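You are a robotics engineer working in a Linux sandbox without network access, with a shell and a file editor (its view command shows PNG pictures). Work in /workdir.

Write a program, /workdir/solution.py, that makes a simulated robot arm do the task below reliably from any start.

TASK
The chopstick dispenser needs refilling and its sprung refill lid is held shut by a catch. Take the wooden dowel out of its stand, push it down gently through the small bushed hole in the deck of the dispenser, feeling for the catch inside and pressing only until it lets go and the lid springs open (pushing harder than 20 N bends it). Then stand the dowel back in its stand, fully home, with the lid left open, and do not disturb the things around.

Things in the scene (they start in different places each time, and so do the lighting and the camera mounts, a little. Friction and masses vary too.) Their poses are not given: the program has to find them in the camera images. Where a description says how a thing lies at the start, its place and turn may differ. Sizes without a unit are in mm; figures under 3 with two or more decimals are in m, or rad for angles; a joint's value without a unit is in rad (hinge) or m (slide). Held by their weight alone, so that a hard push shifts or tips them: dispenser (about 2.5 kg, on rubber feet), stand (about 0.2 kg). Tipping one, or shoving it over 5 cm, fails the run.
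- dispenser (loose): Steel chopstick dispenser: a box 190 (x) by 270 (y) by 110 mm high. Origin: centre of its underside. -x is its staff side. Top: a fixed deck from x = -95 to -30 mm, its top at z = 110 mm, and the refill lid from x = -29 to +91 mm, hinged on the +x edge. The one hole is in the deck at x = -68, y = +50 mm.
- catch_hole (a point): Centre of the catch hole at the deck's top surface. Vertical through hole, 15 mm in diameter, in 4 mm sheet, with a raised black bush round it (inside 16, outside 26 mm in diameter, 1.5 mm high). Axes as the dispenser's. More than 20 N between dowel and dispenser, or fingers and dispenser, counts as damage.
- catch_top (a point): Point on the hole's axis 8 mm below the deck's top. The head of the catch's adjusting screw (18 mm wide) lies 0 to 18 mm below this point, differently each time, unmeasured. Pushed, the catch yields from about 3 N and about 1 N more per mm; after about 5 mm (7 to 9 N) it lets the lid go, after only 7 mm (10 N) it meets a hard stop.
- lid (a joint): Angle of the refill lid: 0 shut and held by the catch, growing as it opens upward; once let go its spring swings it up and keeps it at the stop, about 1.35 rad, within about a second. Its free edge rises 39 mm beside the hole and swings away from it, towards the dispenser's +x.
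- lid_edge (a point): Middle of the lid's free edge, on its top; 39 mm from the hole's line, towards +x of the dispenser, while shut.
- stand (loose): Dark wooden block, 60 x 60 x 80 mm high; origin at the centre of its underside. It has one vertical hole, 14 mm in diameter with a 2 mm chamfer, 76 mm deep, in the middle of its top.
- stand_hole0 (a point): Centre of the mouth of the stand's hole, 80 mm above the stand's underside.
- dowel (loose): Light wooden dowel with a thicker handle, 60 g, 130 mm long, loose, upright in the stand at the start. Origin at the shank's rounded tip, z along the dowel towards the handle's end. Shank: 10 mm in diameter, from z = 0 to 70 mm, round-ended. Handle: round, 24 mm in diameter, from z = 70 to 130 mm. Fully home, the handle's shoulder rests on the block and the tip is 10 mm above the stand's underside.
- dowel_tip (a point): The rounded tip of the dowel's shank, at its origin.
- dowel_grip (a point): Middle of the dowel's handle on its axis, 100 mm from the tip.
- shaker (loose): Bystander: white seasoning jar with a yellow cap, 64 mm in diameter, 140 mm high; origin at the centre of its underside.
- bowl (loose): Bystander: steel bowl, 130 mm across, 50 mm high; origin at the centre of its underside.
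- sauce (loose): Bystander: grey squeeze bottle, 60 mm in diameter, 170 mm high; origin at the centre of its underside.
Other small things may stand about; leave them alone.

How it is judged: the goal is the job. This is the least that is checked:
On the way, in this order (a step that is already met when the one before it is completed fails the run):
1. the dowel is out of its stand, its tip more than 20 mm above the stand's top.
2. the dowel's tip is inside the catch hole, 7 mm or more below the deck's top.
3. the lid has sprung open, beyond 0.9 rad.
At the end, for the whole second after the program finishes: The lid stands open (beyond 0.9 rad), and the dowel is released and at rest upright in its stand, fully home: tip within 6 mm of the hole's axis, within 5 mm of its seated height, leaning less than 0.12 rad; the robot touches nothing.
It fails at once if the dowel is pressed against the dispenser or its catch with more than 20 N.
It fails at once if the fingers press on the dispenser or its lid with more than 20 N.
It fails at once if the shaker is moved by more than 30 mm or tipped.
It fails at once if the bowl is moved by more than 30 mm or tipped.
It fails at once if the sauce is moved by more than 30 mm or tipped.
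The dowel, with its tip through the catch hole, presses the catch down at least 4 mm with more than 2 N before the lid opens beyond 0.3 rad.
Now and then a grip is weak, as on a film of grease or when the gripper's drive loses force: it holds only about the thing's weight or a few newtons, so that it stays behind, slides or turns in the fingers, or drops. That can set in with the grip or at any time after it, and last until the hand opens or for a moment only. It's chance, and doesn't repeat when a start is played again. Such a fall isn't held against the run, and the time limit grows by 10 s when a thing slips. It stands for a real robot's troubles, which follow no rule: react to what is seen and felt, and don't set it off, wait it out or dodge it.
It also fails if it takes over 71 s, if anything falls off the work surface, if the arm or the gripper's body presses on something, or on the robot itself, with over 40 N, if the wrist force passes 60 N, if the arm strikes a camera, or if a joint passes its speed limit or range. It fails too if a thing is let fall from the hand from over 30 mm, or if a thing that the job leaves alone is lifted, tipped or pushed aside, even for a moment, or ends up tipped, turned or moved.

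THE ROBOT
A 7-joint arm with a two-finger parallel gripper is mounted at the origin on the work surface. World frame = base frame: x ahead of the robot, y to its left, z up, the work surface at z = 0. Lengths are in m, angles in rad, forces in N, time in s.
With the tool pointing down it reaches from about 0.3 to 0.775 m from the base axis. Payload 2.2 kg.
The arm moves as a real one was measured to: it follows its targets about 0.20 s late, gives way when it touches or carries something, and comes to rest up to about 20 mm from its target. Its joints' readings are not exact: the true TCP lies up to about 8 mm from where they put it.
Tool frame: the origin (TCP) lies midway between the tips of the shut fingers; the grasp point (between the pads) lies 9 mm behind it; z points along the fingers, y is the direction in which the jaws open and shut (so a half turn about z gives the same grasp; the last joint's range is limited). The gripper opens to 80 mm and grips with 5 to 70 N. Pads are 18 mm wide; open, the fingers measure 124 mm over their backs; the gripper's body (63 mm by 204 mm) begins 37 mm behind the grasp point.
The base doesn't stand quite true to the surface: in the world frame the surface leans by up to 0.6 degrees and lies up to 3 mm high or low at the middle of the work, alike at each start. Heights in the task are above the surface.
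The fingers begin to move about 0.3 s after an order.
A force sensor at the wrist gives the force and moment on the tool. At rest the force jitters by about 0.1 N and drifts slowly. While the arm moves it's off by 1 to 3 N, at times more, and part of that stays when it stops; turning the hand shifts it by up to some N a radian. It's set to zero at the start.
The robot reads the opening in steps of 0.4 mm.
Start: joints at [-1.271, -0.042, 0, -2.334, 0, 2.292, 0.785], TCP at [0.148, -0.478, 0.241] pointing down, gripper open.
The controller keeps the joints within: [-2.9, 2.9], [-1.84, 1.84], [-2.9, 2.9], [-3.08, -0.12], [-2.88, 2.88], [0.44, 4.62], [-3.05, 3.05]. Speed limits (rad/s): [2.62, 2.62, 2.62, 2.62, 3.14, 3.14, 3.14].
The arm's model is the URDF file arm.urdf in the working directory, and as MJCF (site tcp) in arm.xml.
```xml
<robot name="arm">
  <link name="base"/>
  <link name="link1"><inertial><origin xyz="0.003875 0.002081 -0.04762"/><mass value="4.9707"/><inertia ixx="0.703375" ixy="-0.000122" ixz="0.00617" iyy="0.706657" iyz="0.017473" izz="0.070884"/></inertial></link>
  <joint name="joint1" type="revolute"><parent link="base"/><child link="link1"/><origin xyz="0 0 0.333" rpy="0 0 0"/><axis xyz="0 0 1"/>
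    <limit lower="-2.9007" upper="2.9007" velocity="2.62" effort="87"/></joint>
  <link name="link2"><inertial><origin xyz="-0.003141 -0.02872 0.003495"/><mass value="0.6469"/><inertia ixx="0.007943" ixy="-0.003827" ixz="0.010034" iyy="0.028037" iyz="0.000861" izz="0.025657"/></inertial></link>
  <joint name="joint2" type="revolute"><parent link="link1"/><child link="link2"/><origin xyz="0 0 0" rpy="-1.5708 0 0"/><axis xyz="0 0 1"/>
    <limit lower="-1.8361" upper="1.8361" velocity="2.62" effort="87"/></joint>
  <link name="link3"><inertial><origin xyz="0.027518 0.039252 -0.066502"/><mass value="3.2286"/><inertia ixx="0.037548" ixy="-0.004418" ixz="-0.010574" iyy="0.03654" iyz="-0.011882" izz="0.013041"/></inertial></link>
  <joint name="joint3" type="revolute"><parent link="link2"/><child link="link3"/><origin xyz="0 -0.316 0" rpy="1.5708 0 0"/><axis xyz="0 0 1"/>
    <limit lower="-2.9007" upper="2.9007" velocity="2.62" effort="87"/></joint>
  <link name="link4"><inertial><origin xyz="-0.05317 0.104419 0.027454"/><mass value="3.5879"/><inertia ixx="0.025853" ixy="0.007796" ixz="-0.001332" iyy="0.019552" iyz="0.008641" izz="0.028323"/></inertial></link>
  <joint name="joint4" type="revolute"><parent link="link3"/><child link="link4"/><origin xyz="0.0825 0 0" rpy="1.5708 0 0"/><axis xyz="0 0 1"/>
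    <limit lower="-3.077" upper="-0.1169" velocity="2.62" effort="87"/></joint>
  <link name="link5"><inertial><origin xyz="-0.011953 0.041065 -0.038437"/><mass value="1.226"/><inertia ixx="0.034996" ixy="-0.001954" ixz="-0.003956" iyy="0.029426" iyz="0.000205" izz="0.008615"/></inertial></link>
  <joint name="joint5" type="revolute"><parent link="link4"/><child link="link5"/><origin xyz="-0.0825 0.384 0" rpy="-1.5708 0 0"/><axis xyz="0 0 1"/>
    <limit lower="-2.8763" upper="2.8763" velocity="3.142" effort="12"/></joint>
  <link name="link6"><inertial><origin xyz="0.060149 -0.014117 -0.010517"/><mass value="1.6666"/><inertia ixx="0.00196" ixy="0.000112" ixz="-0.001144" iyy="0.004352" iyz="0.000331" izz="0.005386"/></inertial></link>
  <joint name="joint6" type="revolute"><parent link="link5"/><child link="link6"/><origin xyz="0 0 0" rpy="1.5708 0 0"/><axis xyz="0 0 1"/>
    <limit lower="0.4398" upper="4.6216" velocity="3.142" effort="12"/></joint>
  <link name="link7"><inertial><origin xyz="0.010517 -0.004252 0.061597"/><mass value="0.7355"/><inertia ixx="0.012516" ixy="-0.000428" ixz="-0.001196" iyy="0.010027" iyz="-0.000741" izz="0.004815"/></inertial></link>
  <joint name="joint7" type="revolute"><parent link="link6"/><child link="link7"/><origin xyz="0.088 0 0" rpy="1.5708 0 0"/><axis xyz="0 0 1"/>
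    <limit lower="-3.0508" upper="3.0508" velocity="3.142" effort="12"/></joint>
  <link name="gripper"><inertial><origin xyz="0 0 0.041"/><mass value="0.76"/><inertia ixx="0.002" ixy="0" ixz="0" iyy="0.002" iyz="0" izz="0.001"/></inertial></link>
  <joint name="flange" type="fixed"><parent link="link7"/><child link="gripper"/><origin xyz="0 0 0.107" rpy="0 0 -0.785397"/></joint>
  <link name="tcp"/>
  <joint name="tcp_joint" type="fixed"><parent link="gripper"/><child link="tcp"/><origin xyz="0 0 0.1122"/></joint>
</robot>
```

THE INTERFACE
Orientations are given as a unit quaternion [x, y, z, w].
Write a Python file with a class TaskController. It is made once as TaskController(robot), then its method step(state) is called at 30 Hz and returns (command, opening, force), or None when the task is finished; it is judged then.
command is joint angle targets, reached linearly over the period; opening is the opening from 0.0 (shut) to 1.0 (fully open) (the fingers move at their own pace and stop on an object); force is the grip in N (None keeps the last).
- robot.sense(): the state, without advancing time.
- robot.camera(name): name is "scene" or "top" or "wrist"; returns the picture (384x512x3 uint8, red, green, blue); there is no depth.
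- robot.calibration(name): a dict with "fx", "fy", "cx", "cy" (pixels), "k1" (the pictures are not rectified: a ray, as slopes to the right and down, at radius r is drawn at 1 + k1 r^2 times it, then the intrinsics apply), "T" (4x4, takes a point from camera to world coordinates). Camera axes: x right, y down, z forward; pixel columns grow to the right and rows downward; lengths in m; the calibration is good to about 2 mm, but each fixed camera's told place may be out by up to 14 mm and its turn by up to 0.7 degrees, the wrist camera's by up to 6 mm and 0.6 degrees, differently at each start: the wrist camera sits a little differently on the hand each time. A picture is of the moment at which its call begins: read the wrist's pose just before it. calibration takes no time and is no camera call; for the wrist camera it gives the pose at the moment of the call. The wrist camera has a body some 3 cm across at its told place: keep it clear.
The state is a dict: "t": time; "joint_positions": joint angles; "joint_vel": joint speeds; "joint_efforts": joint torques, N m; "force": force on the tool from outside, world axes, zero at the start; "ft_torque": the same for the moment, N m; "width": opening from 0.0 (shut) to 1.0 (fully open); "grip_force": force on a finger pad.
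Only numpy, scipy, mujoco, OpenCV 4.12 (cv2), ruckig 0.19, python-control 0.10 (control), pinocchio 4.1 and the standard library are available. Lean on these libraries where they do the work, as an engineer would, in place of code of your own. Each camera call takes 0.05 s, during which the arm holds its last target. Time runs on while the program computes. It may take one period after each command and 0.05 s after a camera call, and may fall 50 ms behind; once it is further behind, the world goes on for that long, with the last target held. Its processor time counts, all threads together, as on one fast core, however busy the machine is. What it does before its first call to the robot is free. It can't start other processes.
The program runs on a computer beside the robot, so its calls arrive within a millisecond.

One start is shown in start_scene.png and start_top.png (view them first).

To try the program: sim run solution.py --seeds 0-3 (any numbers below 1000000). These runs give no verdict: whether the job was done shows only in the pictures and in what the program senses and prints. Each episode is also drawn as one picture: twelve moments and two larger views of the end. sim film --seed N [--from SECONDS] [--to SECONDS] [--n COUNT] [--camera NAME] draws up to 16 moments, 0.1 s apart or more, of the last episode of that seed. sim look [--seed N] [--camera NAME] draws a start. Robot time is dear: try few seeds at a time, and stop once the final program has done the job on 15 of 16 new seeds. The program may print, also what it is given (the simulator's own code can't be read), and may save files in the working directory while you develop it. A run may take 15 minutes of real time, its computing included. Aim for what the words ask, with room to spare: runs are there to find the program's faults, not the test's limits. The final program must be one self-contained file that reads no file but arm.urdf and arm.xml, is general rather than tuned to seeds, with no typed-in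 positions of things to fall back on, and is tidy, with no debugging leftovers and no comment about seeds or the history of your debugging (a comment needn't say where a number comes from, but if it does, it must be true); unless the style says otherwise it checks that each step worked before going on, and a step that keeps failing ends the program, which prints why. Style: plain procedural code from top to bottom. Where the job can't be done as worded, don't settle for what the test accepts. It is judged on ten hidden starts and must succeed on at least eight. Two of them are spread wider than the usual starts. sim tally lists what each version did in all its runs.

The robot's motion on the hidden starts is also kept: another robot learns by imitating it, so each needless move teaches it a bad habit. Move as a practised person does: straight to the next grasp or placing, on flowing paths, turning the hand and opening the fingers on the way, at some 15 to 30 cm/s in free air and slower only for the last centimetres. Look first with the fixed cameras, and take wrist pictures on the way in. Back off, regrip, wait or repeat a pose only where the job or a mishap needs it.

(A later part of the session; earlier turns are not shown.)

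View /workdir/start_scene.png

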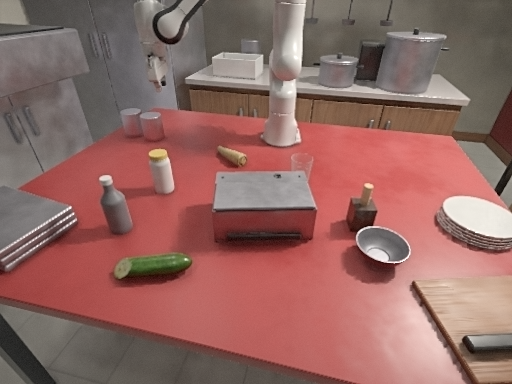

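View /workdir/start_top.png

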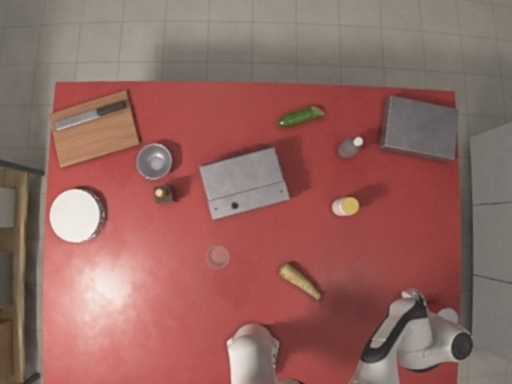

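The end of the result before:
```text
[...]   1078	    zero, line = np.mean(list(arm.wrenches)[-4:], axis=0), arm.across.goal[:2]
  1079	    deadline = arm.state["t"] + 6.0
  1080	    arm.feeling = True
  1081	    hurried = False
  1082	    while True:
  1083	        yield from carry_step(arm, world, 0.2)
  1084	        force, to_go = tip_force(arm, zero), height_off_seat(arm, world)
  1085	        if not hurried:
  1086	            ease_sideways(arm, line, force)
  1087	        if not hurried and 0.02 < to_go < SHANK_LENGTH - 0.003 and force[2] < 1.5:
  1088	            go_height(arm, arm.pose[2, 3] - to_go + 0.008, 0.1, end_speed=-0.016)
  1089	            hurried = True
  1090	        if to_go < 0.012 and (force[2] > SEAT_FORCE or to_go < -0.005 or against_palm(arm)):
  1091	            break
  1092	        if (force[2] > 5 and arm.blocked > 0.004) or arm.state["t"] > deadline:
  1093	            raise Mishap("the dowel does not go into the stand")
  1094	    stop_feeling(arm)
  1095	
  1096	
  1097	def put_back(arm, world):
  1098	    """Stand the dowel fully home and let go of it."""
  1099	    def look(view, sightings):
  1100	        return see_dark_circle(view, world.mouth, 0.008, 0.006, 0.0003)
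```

```bash
cd /workdir && cat -n solution.py | sed -n '790,808p;1096,1300p'; cat dev/rec.py; cat dev/ed.py; cat dev/sum.py; ls dev/inject.txt
```

```text
   790	            if dowel.place == "lying":
   791	                turn = np.arctan2(-seen.axis[1], -seen.axis[0]) - angles[0]
   792	                angles[0] += (turn + np.pi) % (2 * np.pi) - np.pi
   793	            dowel, sightings = seen, sightings + 1
   794	            goal = grasp_position(dowel, angles)
   795	            go_across(arm, goal[:2], angles)
   796	        elif view and sightings == 1:
   797	            dowel, sightings = world.dowel, 0
   798	        if sightings and not sinking and arm.across.end - arm.clock < 0.7:
   799	            go_height(arm, goal[2] + lead_in - 0.008, duration=max(arm.across.end - arm.clock, 0) + 0.45)
   800	            sinking, deadline = True, arm.height.end + 2.0
   801	        if (sightings >= 3 and planned_height(arm) < goal[2] + lead_in + 0.015
   802	                and level_distance(goal, arm.pose[:3, 3]) < 0.004):
   803	            break
   804	        if arm.state["t"] > deadline:
   805	            raise Mishap("the wrist camera does not find the dowel")
   806	
   807	    if dowel.place == "stand":
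   808	        mouth = dowel.tip + SHANK_LENGTH * dowel.axis
  1096	
  1097	def put_back(arm, world):
  1098	    """Stand the dowel fully home and let go of it."""
  1099	    def look(view, sightings):
  1100	        return see_dark_circle(view, world.mouth, 0.008, 0.006, 0.0003)
  1101	
  1102	    if world.wants_regrip and sunk_in(arm, world) is world.mouth:
  1103	        while height_off_seat(arm, world) > 0.004 and arm.state["t"] < arm.height.end + 0.1:
  1104	            yield from carry_step(arm, world, 0.11)
  1105	        if height_off_seat(arm, world) > 0.004:
  1106	            go_height(arm, planned_height(arm) - 0.09, 0.016)
  1107	            yield from sink_home(arm, world)
  1108	    else:
  1109	        options = [upright_angles(arm, world.box_yaw + turn) for turn in span(3.1, 0.1)]
  1110	        preferred = world.box_yaw if abs(arm.held[3]) < 0.25 else arm.across.goal[2]
  1111	        yaw = choose_pose(arm, world, world.mouth - SHANK_LENGTH * UP, held_dowel(arm.held)[0], options, preferred,
  1112	                          world.lid_open)[0]
  1113	        yield from carry_to(arm, world, world.mouth, yaw, look, 0.025)
  1114	        yield from sink_home(arm, world)
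  1115	    world.dowel, arm.held = dowel_at_home(world.mouth), None
  1116	    world.wants_regrip = False
  1117	    yield from open_fingers(arm)
  1118	
  1119	
  1120	def withdraw(arm, world):
  1121	    """Rise clear of the handle and check from there that the dowel stands home."""
  1122	    go_height(arm, world.mouth[2] + 0.100)
  1123	    yield from finish_move(arm)
  1124	    for _ in range(3):
  1125	        seen = see_free_dowel(take_view(arm, "wrist"), world.dowel)
  1126	        if seen and np.linalg.norm(seen.tip - world.dowel.tip) < 0.005:
  1127	            return
  1128	        yield from advance(arm)
  1129	    raise Mishap("the dowel does not stand home")
  1130	
  1131	
  1132	# ---------------------------------------------------------------- after a mishap
  1133	
  1134	def find_lying(world, view, shift):
  1135	    """Score and rough pose of a dowel on the table or the dispenser, where no wood was at first."""
  1136	    on_top = np.all(np.abs(in_box_frame(world, PLAN)) < BOX_HALF, axis=-1)
  1137	    points = at_height(PLAN, HANDLE_RADIUS + world.mouth[2] - STAND_HEIGHT + DECK_HEIGHT * on_top)
  1138	    pixels = project(view.cal, points - shift)
  1139	    earlier = sample(light_wood(world.first_view), project(world.first_view.cal, points - world.top_shift))
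  1140	    earlier[np.linalg.norm(PLAN - world.mouth[:2], axis=-1) < 0.06] = 0
  1141	    wood = sample(light_wood(view), pixels) * in_picture(view, pixels, 1) * (1 - cv2.dilate(earlier, np.ones((7, 7))))
  1142	    if world.lid_open:
  1143	        lens = view.cal["T"][:3, 3] + shift
  1144	        crossing = lens + (points - lens) * (lens[2] - DECK_HEIGHT) / (lens[2] - points[..., 2:])
  1145	        x, y = np.moveaxis(in_box_frame(world, crossing[..., :2]), -1, 0)
  1146	        wood[(x > -0.03) & (x < BOX_HALF[0] + 0.03) & (np.abs(y) < BOX_HALF[1])] = 0
  1147	    cells = np.stack(np.meshgrid(span(0.08, CELL), span(0.08, CELL), indexing="ij"), -1)
  1148	    best = (0.0, None)
  1149	    for heading in np.radians(np.arange(0, 360, 10)):
  1150	        height, beside = np.moveaxis(turned(cells, -heading) + [SHANK_LENGTH, 0], -1, 0)
  1151	        radius = np.where(height > SHANK_LENGTH, HANDLE_RADIUS, SHANK_RADIUS)
  1152	        outside = np.maximum(np.abs(beside) - radius, np.abs(height - DOWEL_LENGTH / 2) - DOWEL_LENGTH / 2)
  1153	        parts = ((outside < 0) & (height > SHANK_LENGTH), (outside < 0) & (height < SHANK_LENGTH),
  1154	                 (outside > 0.003) & (outside < 0.012))
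  1155	        kernel = sum(weight * part / part.sum() for weight, part in zip((0.6, 0.4, -1.0), parts))
  1156	        score = cv2.filter2D(wood.astype(np.float32), -1, kernel)
  1157	        if score.max() > best[0]:
  1158	            axis = np.array([np.cos(heading), np.sin(heading), 0.0])
  1159	            shoulder = points[np.unravel_index(score.argmax(), score.shape)]
  1160	            best = (score.max(), dowel_at(shoulder - SHANK_LENGTH * axis, axis, "lying", 0.021))
  1161	    return best
  1162	
  1163	
  1164	def find_dowel(arm, world):
  1165	    """Find the dowel again: in the stand, left in the catch hole, or lying where it fell."""
  1166	    last = world.dowel.tip
  1167	    yield from open_fingers(arm)
  1168	    if planned_height(arm) < last[2] + 0.15:
  1169	        go_height(arm, last[2] + 0.15)
  1170	    yield from finish_move(arm)
  1171	    view = take_view(arm, "wrist")
  1172	    for guess in (dowel_at_home(world.mouth, 0.021), dowel_at(world.hole - 0.018 * UP, UP, "hole", 0.03)):
  1173	        seen = see_free_dowel(view, guess)
  1174	        if seen:
  1175	            return seen
  1176	    for stand_back in (False, True):
  1177	        if stand_back:
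  1178	            go_height(arm, 0.34)
  1179	            yield from wait(arm, 0.4)
  1180	            go_across(arm, turned(np.array([0.4, 0.0]), -np.sign(last[1]) * 0.7), [0.0, 0.0, 0.0])
  1181	            yield from finish_move(arm)
  1182	        before = None
  1183	        for _ in range(5):
  1184	            score, dowel = max(find_lying(world, take_view(arm, "wrist"), np.zeros(3)),
  1185	                               find_lying(world, take_view(arm, "top"), world.top_shift), key=lambda found: found[0])
  1186	            yield from wait(arm, 0.2)
  1187	            if score > 0.5 and before and np.linalg.norm(dowel.tip - before.tip) < 0.012:
  1188	                return dowel
  1189	            if score <= 0.5 and before is False:
  1190	                break
  1191	            before = score > 0.5 and dowel
  1192	    raise Failure("the dowel is lost from sight")
  1193	
  1194	
  1195	def do_job(arm):
  1196	    world = survey(arm)
  1197	    arm.mount = find_mount(arm)
  1198	    for _ in range(MAX_MISHAPS):
  1199	        try:
  1200	            if world.dowel.place == "lost" and arm.held is None:
  1201	                world.dowel = yield from find_dowel(arm, world)
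  1202	            while arm.held is not None or not (world.lid_open and world.dowel.place == "stand"):
  1203	                if arm.held is None:
  1204	                    yield from pick_up(arm, world)
  1205	                elif world.wants_regrip and sunk_in(arm, world) is world.hole:
  1206	                    yield from regrip_in_hole(arm, world)
  1207	                elif world.lid_open or world.wants_regrip:
  1208	                    yield from put_back(arm, world)
  1209	                else:
  1210	                    yield from open_lid(arm, world)
  1211	            yield from withdraw(arm, world)
  1212	            return
  1213	        except Mishap as mishap:
  1214	            print("%.1f s: %s" % (arm.state["t"], mishap))
  1215	            if arm.feeling:
  1216	                stop_feeling(arm)
  1217	            brake(arm)
  1218	            if arm.held is None and world.top_shift is not None:
  1219	                world.dowel.place = "lost"
  1220	    raise Failure("too many mishaps")
  1221	
  1222	
  1223	def script(robot):
  1224	    arm = make_arm(robot)
  1225	    try:
  1226	        yield from do_job(arm)
  1227	        print("Done: the lid is open and the dowel stands home.")
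  1228	    except Failure as failure:
  1229	        print("Stopped: %s." % failure)
  1230	        brake(arm)
  1231	        yield from finish_move(arm)
  1232	
  1233	
  1234	class TaskController:
  1235	    def __init__(self, robot):
  1236	        self.commands = script(robot)
  1237	
  1238	    def step(self, state):
  1239	        return next(self.commands, None)
# development wrapper: records a run of solution.py, optionally injects faults (dev/inject.txt)
import sys,os,time,pickle,json,importlib.util,numpy as np,cv2
spec=importlib.util.spec_from_file_location('sol','/workdir/solution.py');S=importlib.util.module_from_spec(spec);spec.loader.exec_module(S)
np.set_printoptions(precision=1,suppress=True,linewidth=200)
INJ=json.load(open('/workdir/dev/inject.txt')) if os.path.exists('/workdir/dev/inject.txt') else {}
R=dict(log=[],fits=[],ev=[]);PICS=[];G={}
class Proxy:
    def __init__(s,r): s.r=r
    def sense(s): return s.r.sense()
    def calibration(s,n): return s.r.calibration(n)
    def camera(s,n):
        st=s.r.sense();c=s.r.calibration(n);im=s.r.camera(n);PICS.append((n,st,c,im));return im
def wrap(name):
    f=getattr(S,name)
    def g(*a,**k):
        o=f(*a,**k);G[name]=o;return o
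    setattr(S,name,g)
for n in ('make_arm','survey','find_mount'): wrap(n)
fo=S.fit_outline
def fit(view,layer,outline,start,prior,spread,*a):
    x,q=fo(view,layer,outline,start,prior,spread,*a)
    R['fits'].append((len(PICS)-1,sys._getframe(1).f_code.co_name,x.copy(),q,S.project(view.cal,outline(x[None])[0][0])));return x,q
S.fit_outline=fit
def wrapg(name):
    f=getattr(S,name)
    def g(arm,world,*a,**k):
        R['ev'].append((arm.state['t'],name));G['phase']=name;G['t_'+name]=arm.state['t']
        o=yield from f(arm,world,*a,**k)
        R['ev'].append((arm.state['t'],'/'+name));G['phase']='/'+name;G['t_/'+name]=arm.state['t'];return o
    setattr(S,name,g)
for n in ('pick_up','open_lid','put_back','find_dowel','carry_to','withdraw','regrip_in_hole'): wrapg(n)
class TaskController:
    def __init__(s,r): s.c=S.TaskController(Proxy(r));s.t0=None;s.over=False
    def step(s,st):
        t=time.process_time();err=None
        try: c=s.c.step(st)
        except Exception:
            import traceback;traceback.print_exc(file=sys.stdout);c=None
        a=G['make_arm'];w=G.get('survey')
        if c is None:
            d='/workdir/data/run_%d'%time.time_ns();os.mkdir(d);print(d,' '.join('%s@%.1f'%(n,t) for t,n in R['ev'] if n[0]!='/' and n!='carry_to'))
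            R['mount']=a.mount;R['world']={k:v for k,v in vars(w).items() if k!='first_view'} if w else None
            pickle.dump(R,open(d+'/log.pkl','wb'))
            for k in range(0,len(PICS),80): pickle.dump(PICS[k:k+80],open(d+'/p%03d.pkl'%k,'wb'))
            return None
        if INJ:
            if s.t0 is None and 't_'+INJ['after'] in G: s.t0=G['t_'+INJ['after']]+INJ['delay']
            if s.t0 is not None and s.t0<st['t']<s.t0+INJ['dur'] and not s.over:
                if c[1]>0 and INJ.get('until_open'): s.over=True
                else: c=(c[0],INJ.get('opening',c[1]),INJ.get('force',c[2]))
        R['log'].append(dict(st,cmd=c[0],pose=a.pose.copy(),clock=a.clock,ref=a.q.copy(),held=np.full(5,np.nan) if a.held is None else a.held.copy(),hole=w.hole.copy(),mouth=w.mouth.copy(),goal=a.across.goal.copy(),blocked=a.blocked,cpu=time.process_time()-t,trim=a.trim.copy()))
        return c
s=open('/workdir/solution.py').read()
def rep(a,b,n=1):
    global s
    assert s.count(a)==n,(a,s.count(a)); s=s.replace(a,b)
def between(a,b,new):
    global s
    i=s.index(a);j=s.index(b,i);s=s[:i]+new+s[j:]
def save(): open('/workdir/solution.py','w').write(s)
import sys;sys.path.insert(0,'dev');from show import *
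n=int(sys.argv[1])
for d in sorted(glob.glob('data/run_*'))[-n:]:
    R,_=load(d,False);L=R['log'];g=lambda k:np.array([l[k] for l in L]);t=g('t');ev=R['ev']
    out=d[-5:]+' T%.1f'%t[-1]
    F=g('force');Tq=g('ft_torque');H=g('held');P=g('pose')
    tip=np.array([S.moved(p,S.held_dowel(h)[0]) for p,h in zip(P,H)])
    for i,(te,nm) in enumerate(ev):
        if nm=='/pick_up': out+=' h0%s'%(H[np.searchsorted(t,te)][[0,2]]*1e3)
        if nm=='/carry_to':
            t1=ev[i+1][0] if i+1<len(ev) else 99;m=(t>te)&(t<t1)&~np.isnan(H[:,0]);z=(t>te-.15)&(t<=te);k=np.where(m)[0]
            hole=np.linalg.norm(tip[k[0],:2]-L[k[0]]['hole'][:2])<.02;rim=L[k[0]]['hole' if hole else 'mouth']
            f=F[m]-F[z].mean(0);q=np.linalg.norm((Tq[m]-Tq[z].mean(0))[:,:2],axis=1)/.31;free=np.arange(len(f))<max(np.argmax(f[:,2]>2)-2,1)
            out+=' | %s h%s Fz%.1f rub%.1f/%.1f deep%.1f ease%s'%('HOLE' if hole else 'STAND',H[k[0]]*1e3,f[:,2].max(),q[free].max(),q.max(),(rim[2]-np.nanmin(tip[m,2]))*1e3,(L[k[-1]]['goal'][:2]-L[k[0]]['goal'][:2])*1e3)
    print(out,'z',(R['world']['hole'][2]*1e3).round(1),(R['world']['mouth'][2]*1e3).round(1))
ls: cannot access 'dev/inject.txt': No such file or directory
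```

```bash
cd /workdir && cp solution.py dev/solution_before_final.py && cat > /tmp/e.py <<'E'
import sys;sys.path.insert(0,'dev');from ed import *
rep('''    return np.mean(lid_patch(world, view, view.yellow, 0.012, 0.035) > 0.05) > 0.6
''','''    deck = np.median(lid_patch(world, view, view.yellow, -0.050, -0.036))
    return np.mean(lid_patch(world, view, view.yellow, 0.012, 0.035) > deck + 0.04) > 0.6
''')
rep('arm.height.end + 0.1:','arm.height.end + 0.3:')
rep('ROOM = 0.025\n','ROOM = 0.025\nLEAST_ROOM = -0.006  # the shapes that stand in for the hand and the things are oversized\n')
rep('if room > 0 and','if room > LEAST_ROOM and')
rep('''        robot=robot, state=state, pose=pose, q=q, target=q, mount=None, held=None, opening=1.0,
''','''        robot=robot, state=state, pose=pose, q=q, target=q, mount=None, opening=1.0,
        held=None,  # how the dowel sits in the fingers now,
        likely_hold=None,  # how it sat after the grasp or the last slip,
        clear_hold=None,  # and how it sat when its tip was last in sight
        firm_grip=GRIP_FORCE / 2, last_firm=0.0,
''')
rep('''    arm.height = plan_leg(arm.clock, along(arm.height, arm.clock), [z], [min(speed, 0.2 * arm.pace)], [0.6], [3.5], end_speed, duration)
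''','''    arm.height = plan_leg(arm.clock, along(arm.height, arm.clock), [z], [min(speed, 0.2 * arm.pace)], [0.6], [3.5],
                          end_speed, duration)
''')
rep('''    return SimpleNamespace(path=path, start=when, end=when + path.duration, goal=np.array(path.at_time(path.duration)[0]))
''','''    goal = np.array(path.at_time(path.duration)[0])
    return SimpleNamespace(path=path, start=when, end=when + path.duration, goal=goal)
''')
between('def find_dowel(arm, world):','def do_job','''def watch_lying(arm, world):
    """The lying dowel, once two looks in a row show it at the same place; else None."""
    sightings = []
    for _ in range(5):
        score, dowel = max(find_lying(world, take_view(arm, "wrist"), np.zeros(3)),
                           find_lying(world, take_view(arm, "top"), world.top_shift), key=lambda found: found[0])
        sightings.append(dowel if score > 0.5 else None)
        yield from wait(arm, 0.2)
        if len(sightings) > 1:
            earlier, later = sightings[-2:]
            if earlier is None and later is None:
                break
            if earlier and later and np.linalg.norm(later.tip - earlier.tip) < 0.012:
                return later
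    return None


def find_dowel(arm, world):
    """Find the dowel again: in the stand, left in the catch hole, or lying where it fell."""
    last = world.dowel.tip
    yield from open_fingers(arm)
    if planned_height(arm) < last[2] + 0.15:
        go_height(arm, last[2] + 0.15)
    yield from finish_move(arm)
    view = take_view(arm, "wrist")
    dowel = (see_free_dowel(view, dowel_at_home(world.mouth, 0.021))
             or see_free_dowel(view, dowel_at(world.hole - 0.018 * UP, UP, "hole", 0.03))
             or (yield from watch_lying(arm, world)))
    if dowel is None:  # the arm may be hiding it from the top camera
        go_height(arm, 0.34)
        yield from wait(arm, 0.4)
        go_across(arm, turned(np.array([0.4, 0.0]), -np.sign(last[1]) * 0.7), [0.0, 0.0, 0.0])
        yield from finish_move(arm)
        dowel = yield from watch_lying(arm, world)
    if dowel is None:
        raise Failure("the dowel is lost from sight")
    return dowel


''')
save()
E
python3 /tmp/e.py && python3 -m pyflakes solution.py; awk 'length>120{print FILENAME": "FNR}' solution.py; python3 dev/t2.py 2>&1 | tail -5; sim run dev/rec.py --seeds 200-203; python3 dev/sum.py 4
```

```text
35 0.23 0.04 [ 0.462 -0.072] [0.477 0.201] [ 0.531 -0.315  0.687 -0.336  0.651  0.354] 0.31 0.00 0.036 0.156
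36 0.24 0.04 [0.435 0.057] [ 0.435 -0.246] [ 0.489  0.276  0.684 -0.357  0.687  0.315] -0.07 0.00 0.036 0.156
37 0.24 0.04 [0.558 0.12 ] [ 0.414 -0.243] [ 0.48   0.282  0.66  -0.306  0.681  0.348] 0.14 0.00 0.036 0.156
38 0.24 0.04 [0.432 0.039] [0.468 0.204] [ 0.504 -0.315  0.699 -0.321  0.705  0.336] 0.09 0.00 0.028 0.156
39 0.24 0.04 [ 0.546 -0.042] [0.504 0.282] [ 0.501 -0.324  0.705 -0.381  0.717  0.333] -0.14 0.00 0.036 0.156
seed 200: ran (18.66 s, 0.33 s of it while the program computed)
  peaks (forces smoothed over 0.04 s; joint_speed as a share of its limit): {'wrist_N': 8.02, 'joint_speed': 0.35}
  printed:
    Done: the lid is open and the dowel stands home.
    /workdir/data/run_1799216878513875373 pick_up@0.3 open_lid@5.5 put_back@11.3 withdraw@16.3
seed 201: ran (16.89 s, 0.38 s of it while the program computed)
  peaks (forces smoothed over 0.04 s; joint_speed as a share of its limit): {'wrist_N': 7.85, 'joint_speed': 0.3}
  printed:
    Done: the lid is open and the dowel stands home.
    /workdir/data/run_1799216860589272963 pick_up@0.3 open_lid@5.0 put_back@10.0 withdraw@14.5
seed 202: ran (17.22 s, 0.37 s of it while the program computed)
  peaks (forces smoothed over 0.04 s; joint_speed as a share of its limit): {'wrist_N': 8.24, 'joint_speed': 0.23}
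  printed:
    Done: the lid is open and the dowel stands home.
    /workdir/data/run_1799216860586641979 pick_up@0.3 open_lid@4.0 put_back@9.7 withdraw@14.8
seed 203: ran (18.87 s, 0.33 s of it while the program computed)
  peaks (forces smoothed over 0.04 s; joint_speed as a share of its limit): {'wrist_N': 8.42, 'joint_speed': 0.36}
  printed:
    Done: the lid is open and the dowel stands home.
    /workdir/data/run_1799216875568109343 pick_up@0.3 open_lid@5.8 put_back@11.6 withdraw@16.6
seed 200 drawn, picture: /workdir/pics/film_78_200.png
seed 201 drawn, picture: /workdir/pics/film_78_201.png
seed 202 drawn, picture: /workdir/pics/film_78_202.png
seed 203 drawn, picture: /workdir/pics/film_78_203.png
4 run
41979 T15.8 h0[  0.1 106.7] | HOLE h[  1.1  -0.3 102.6  -8.2  -0.8] Fz8.5 rub0.0/1.3 deep20.5 ease[-0.1 -0.1] | STAND h[  0.6  -0.5 102.6 -23.    0.9] Fz2.5 rub0.3/0.5 deep65.3 ease[ 0. -0.] z 111.4 80.7
72963 T15.5 h0[  0.2 106.5] | HOLE h[  0.7   0.3 103.9   8.8  -1.5] Fz9.1 rub0.1/1.3 deep21.0 ease[-0.1 -0. ] | STAND h[  0.2   0.4 103.5 -11.5   4.4] Fz2.3 rub0.1/0.6 deep69.2 ease[0. 0.] z 111.9 79.3
09343 T17.5 h0[  0.  106.5] | HOLE h[  0.   -0.3 103.8   6.4   1.3] Fz9.1 rub0.0/1.3 deep23.0 ease[-0.1 -0. ] | STAND h[ -0.2  -0.4 103.  -21.5   4.4] Fz1.0 rub0.0/0.1 deep66.6 ease[0. 0.] z 111.5 79.8
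75373 T17.3 h0[  0.1 106.5] | HOLE h[ -0.5  -0.3 103.8   1.4   0.4] Fz8.4 rub0.1/1.4 deep25.3 ease[-0. -0.] | STAND h[ -1.2  -0.2 104.8  -5.9  -0.1] Fz2.5 rub0.1/0.6 deep69.6 ease[0. 0.] z 111.8 79.4
```

View /workdir/pics/film_78_203.png

```bash
cd /workdir && python3 dev/show.py 09343 >/dev/null; ls pics/m0.png
```

View /workdir/pics/m0.png

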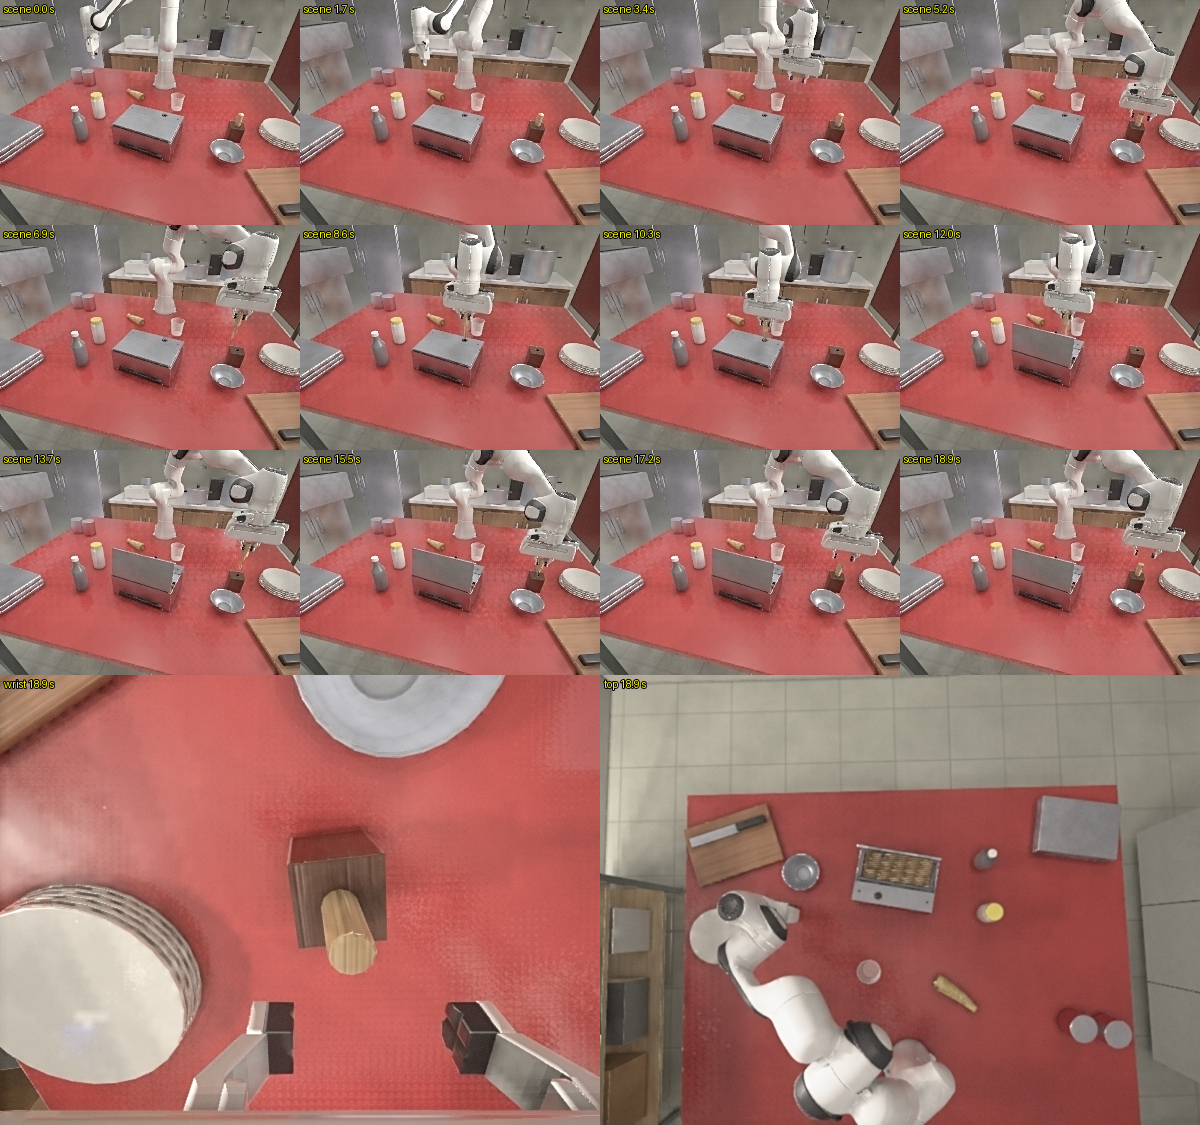

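```text
pics/m0.png
```

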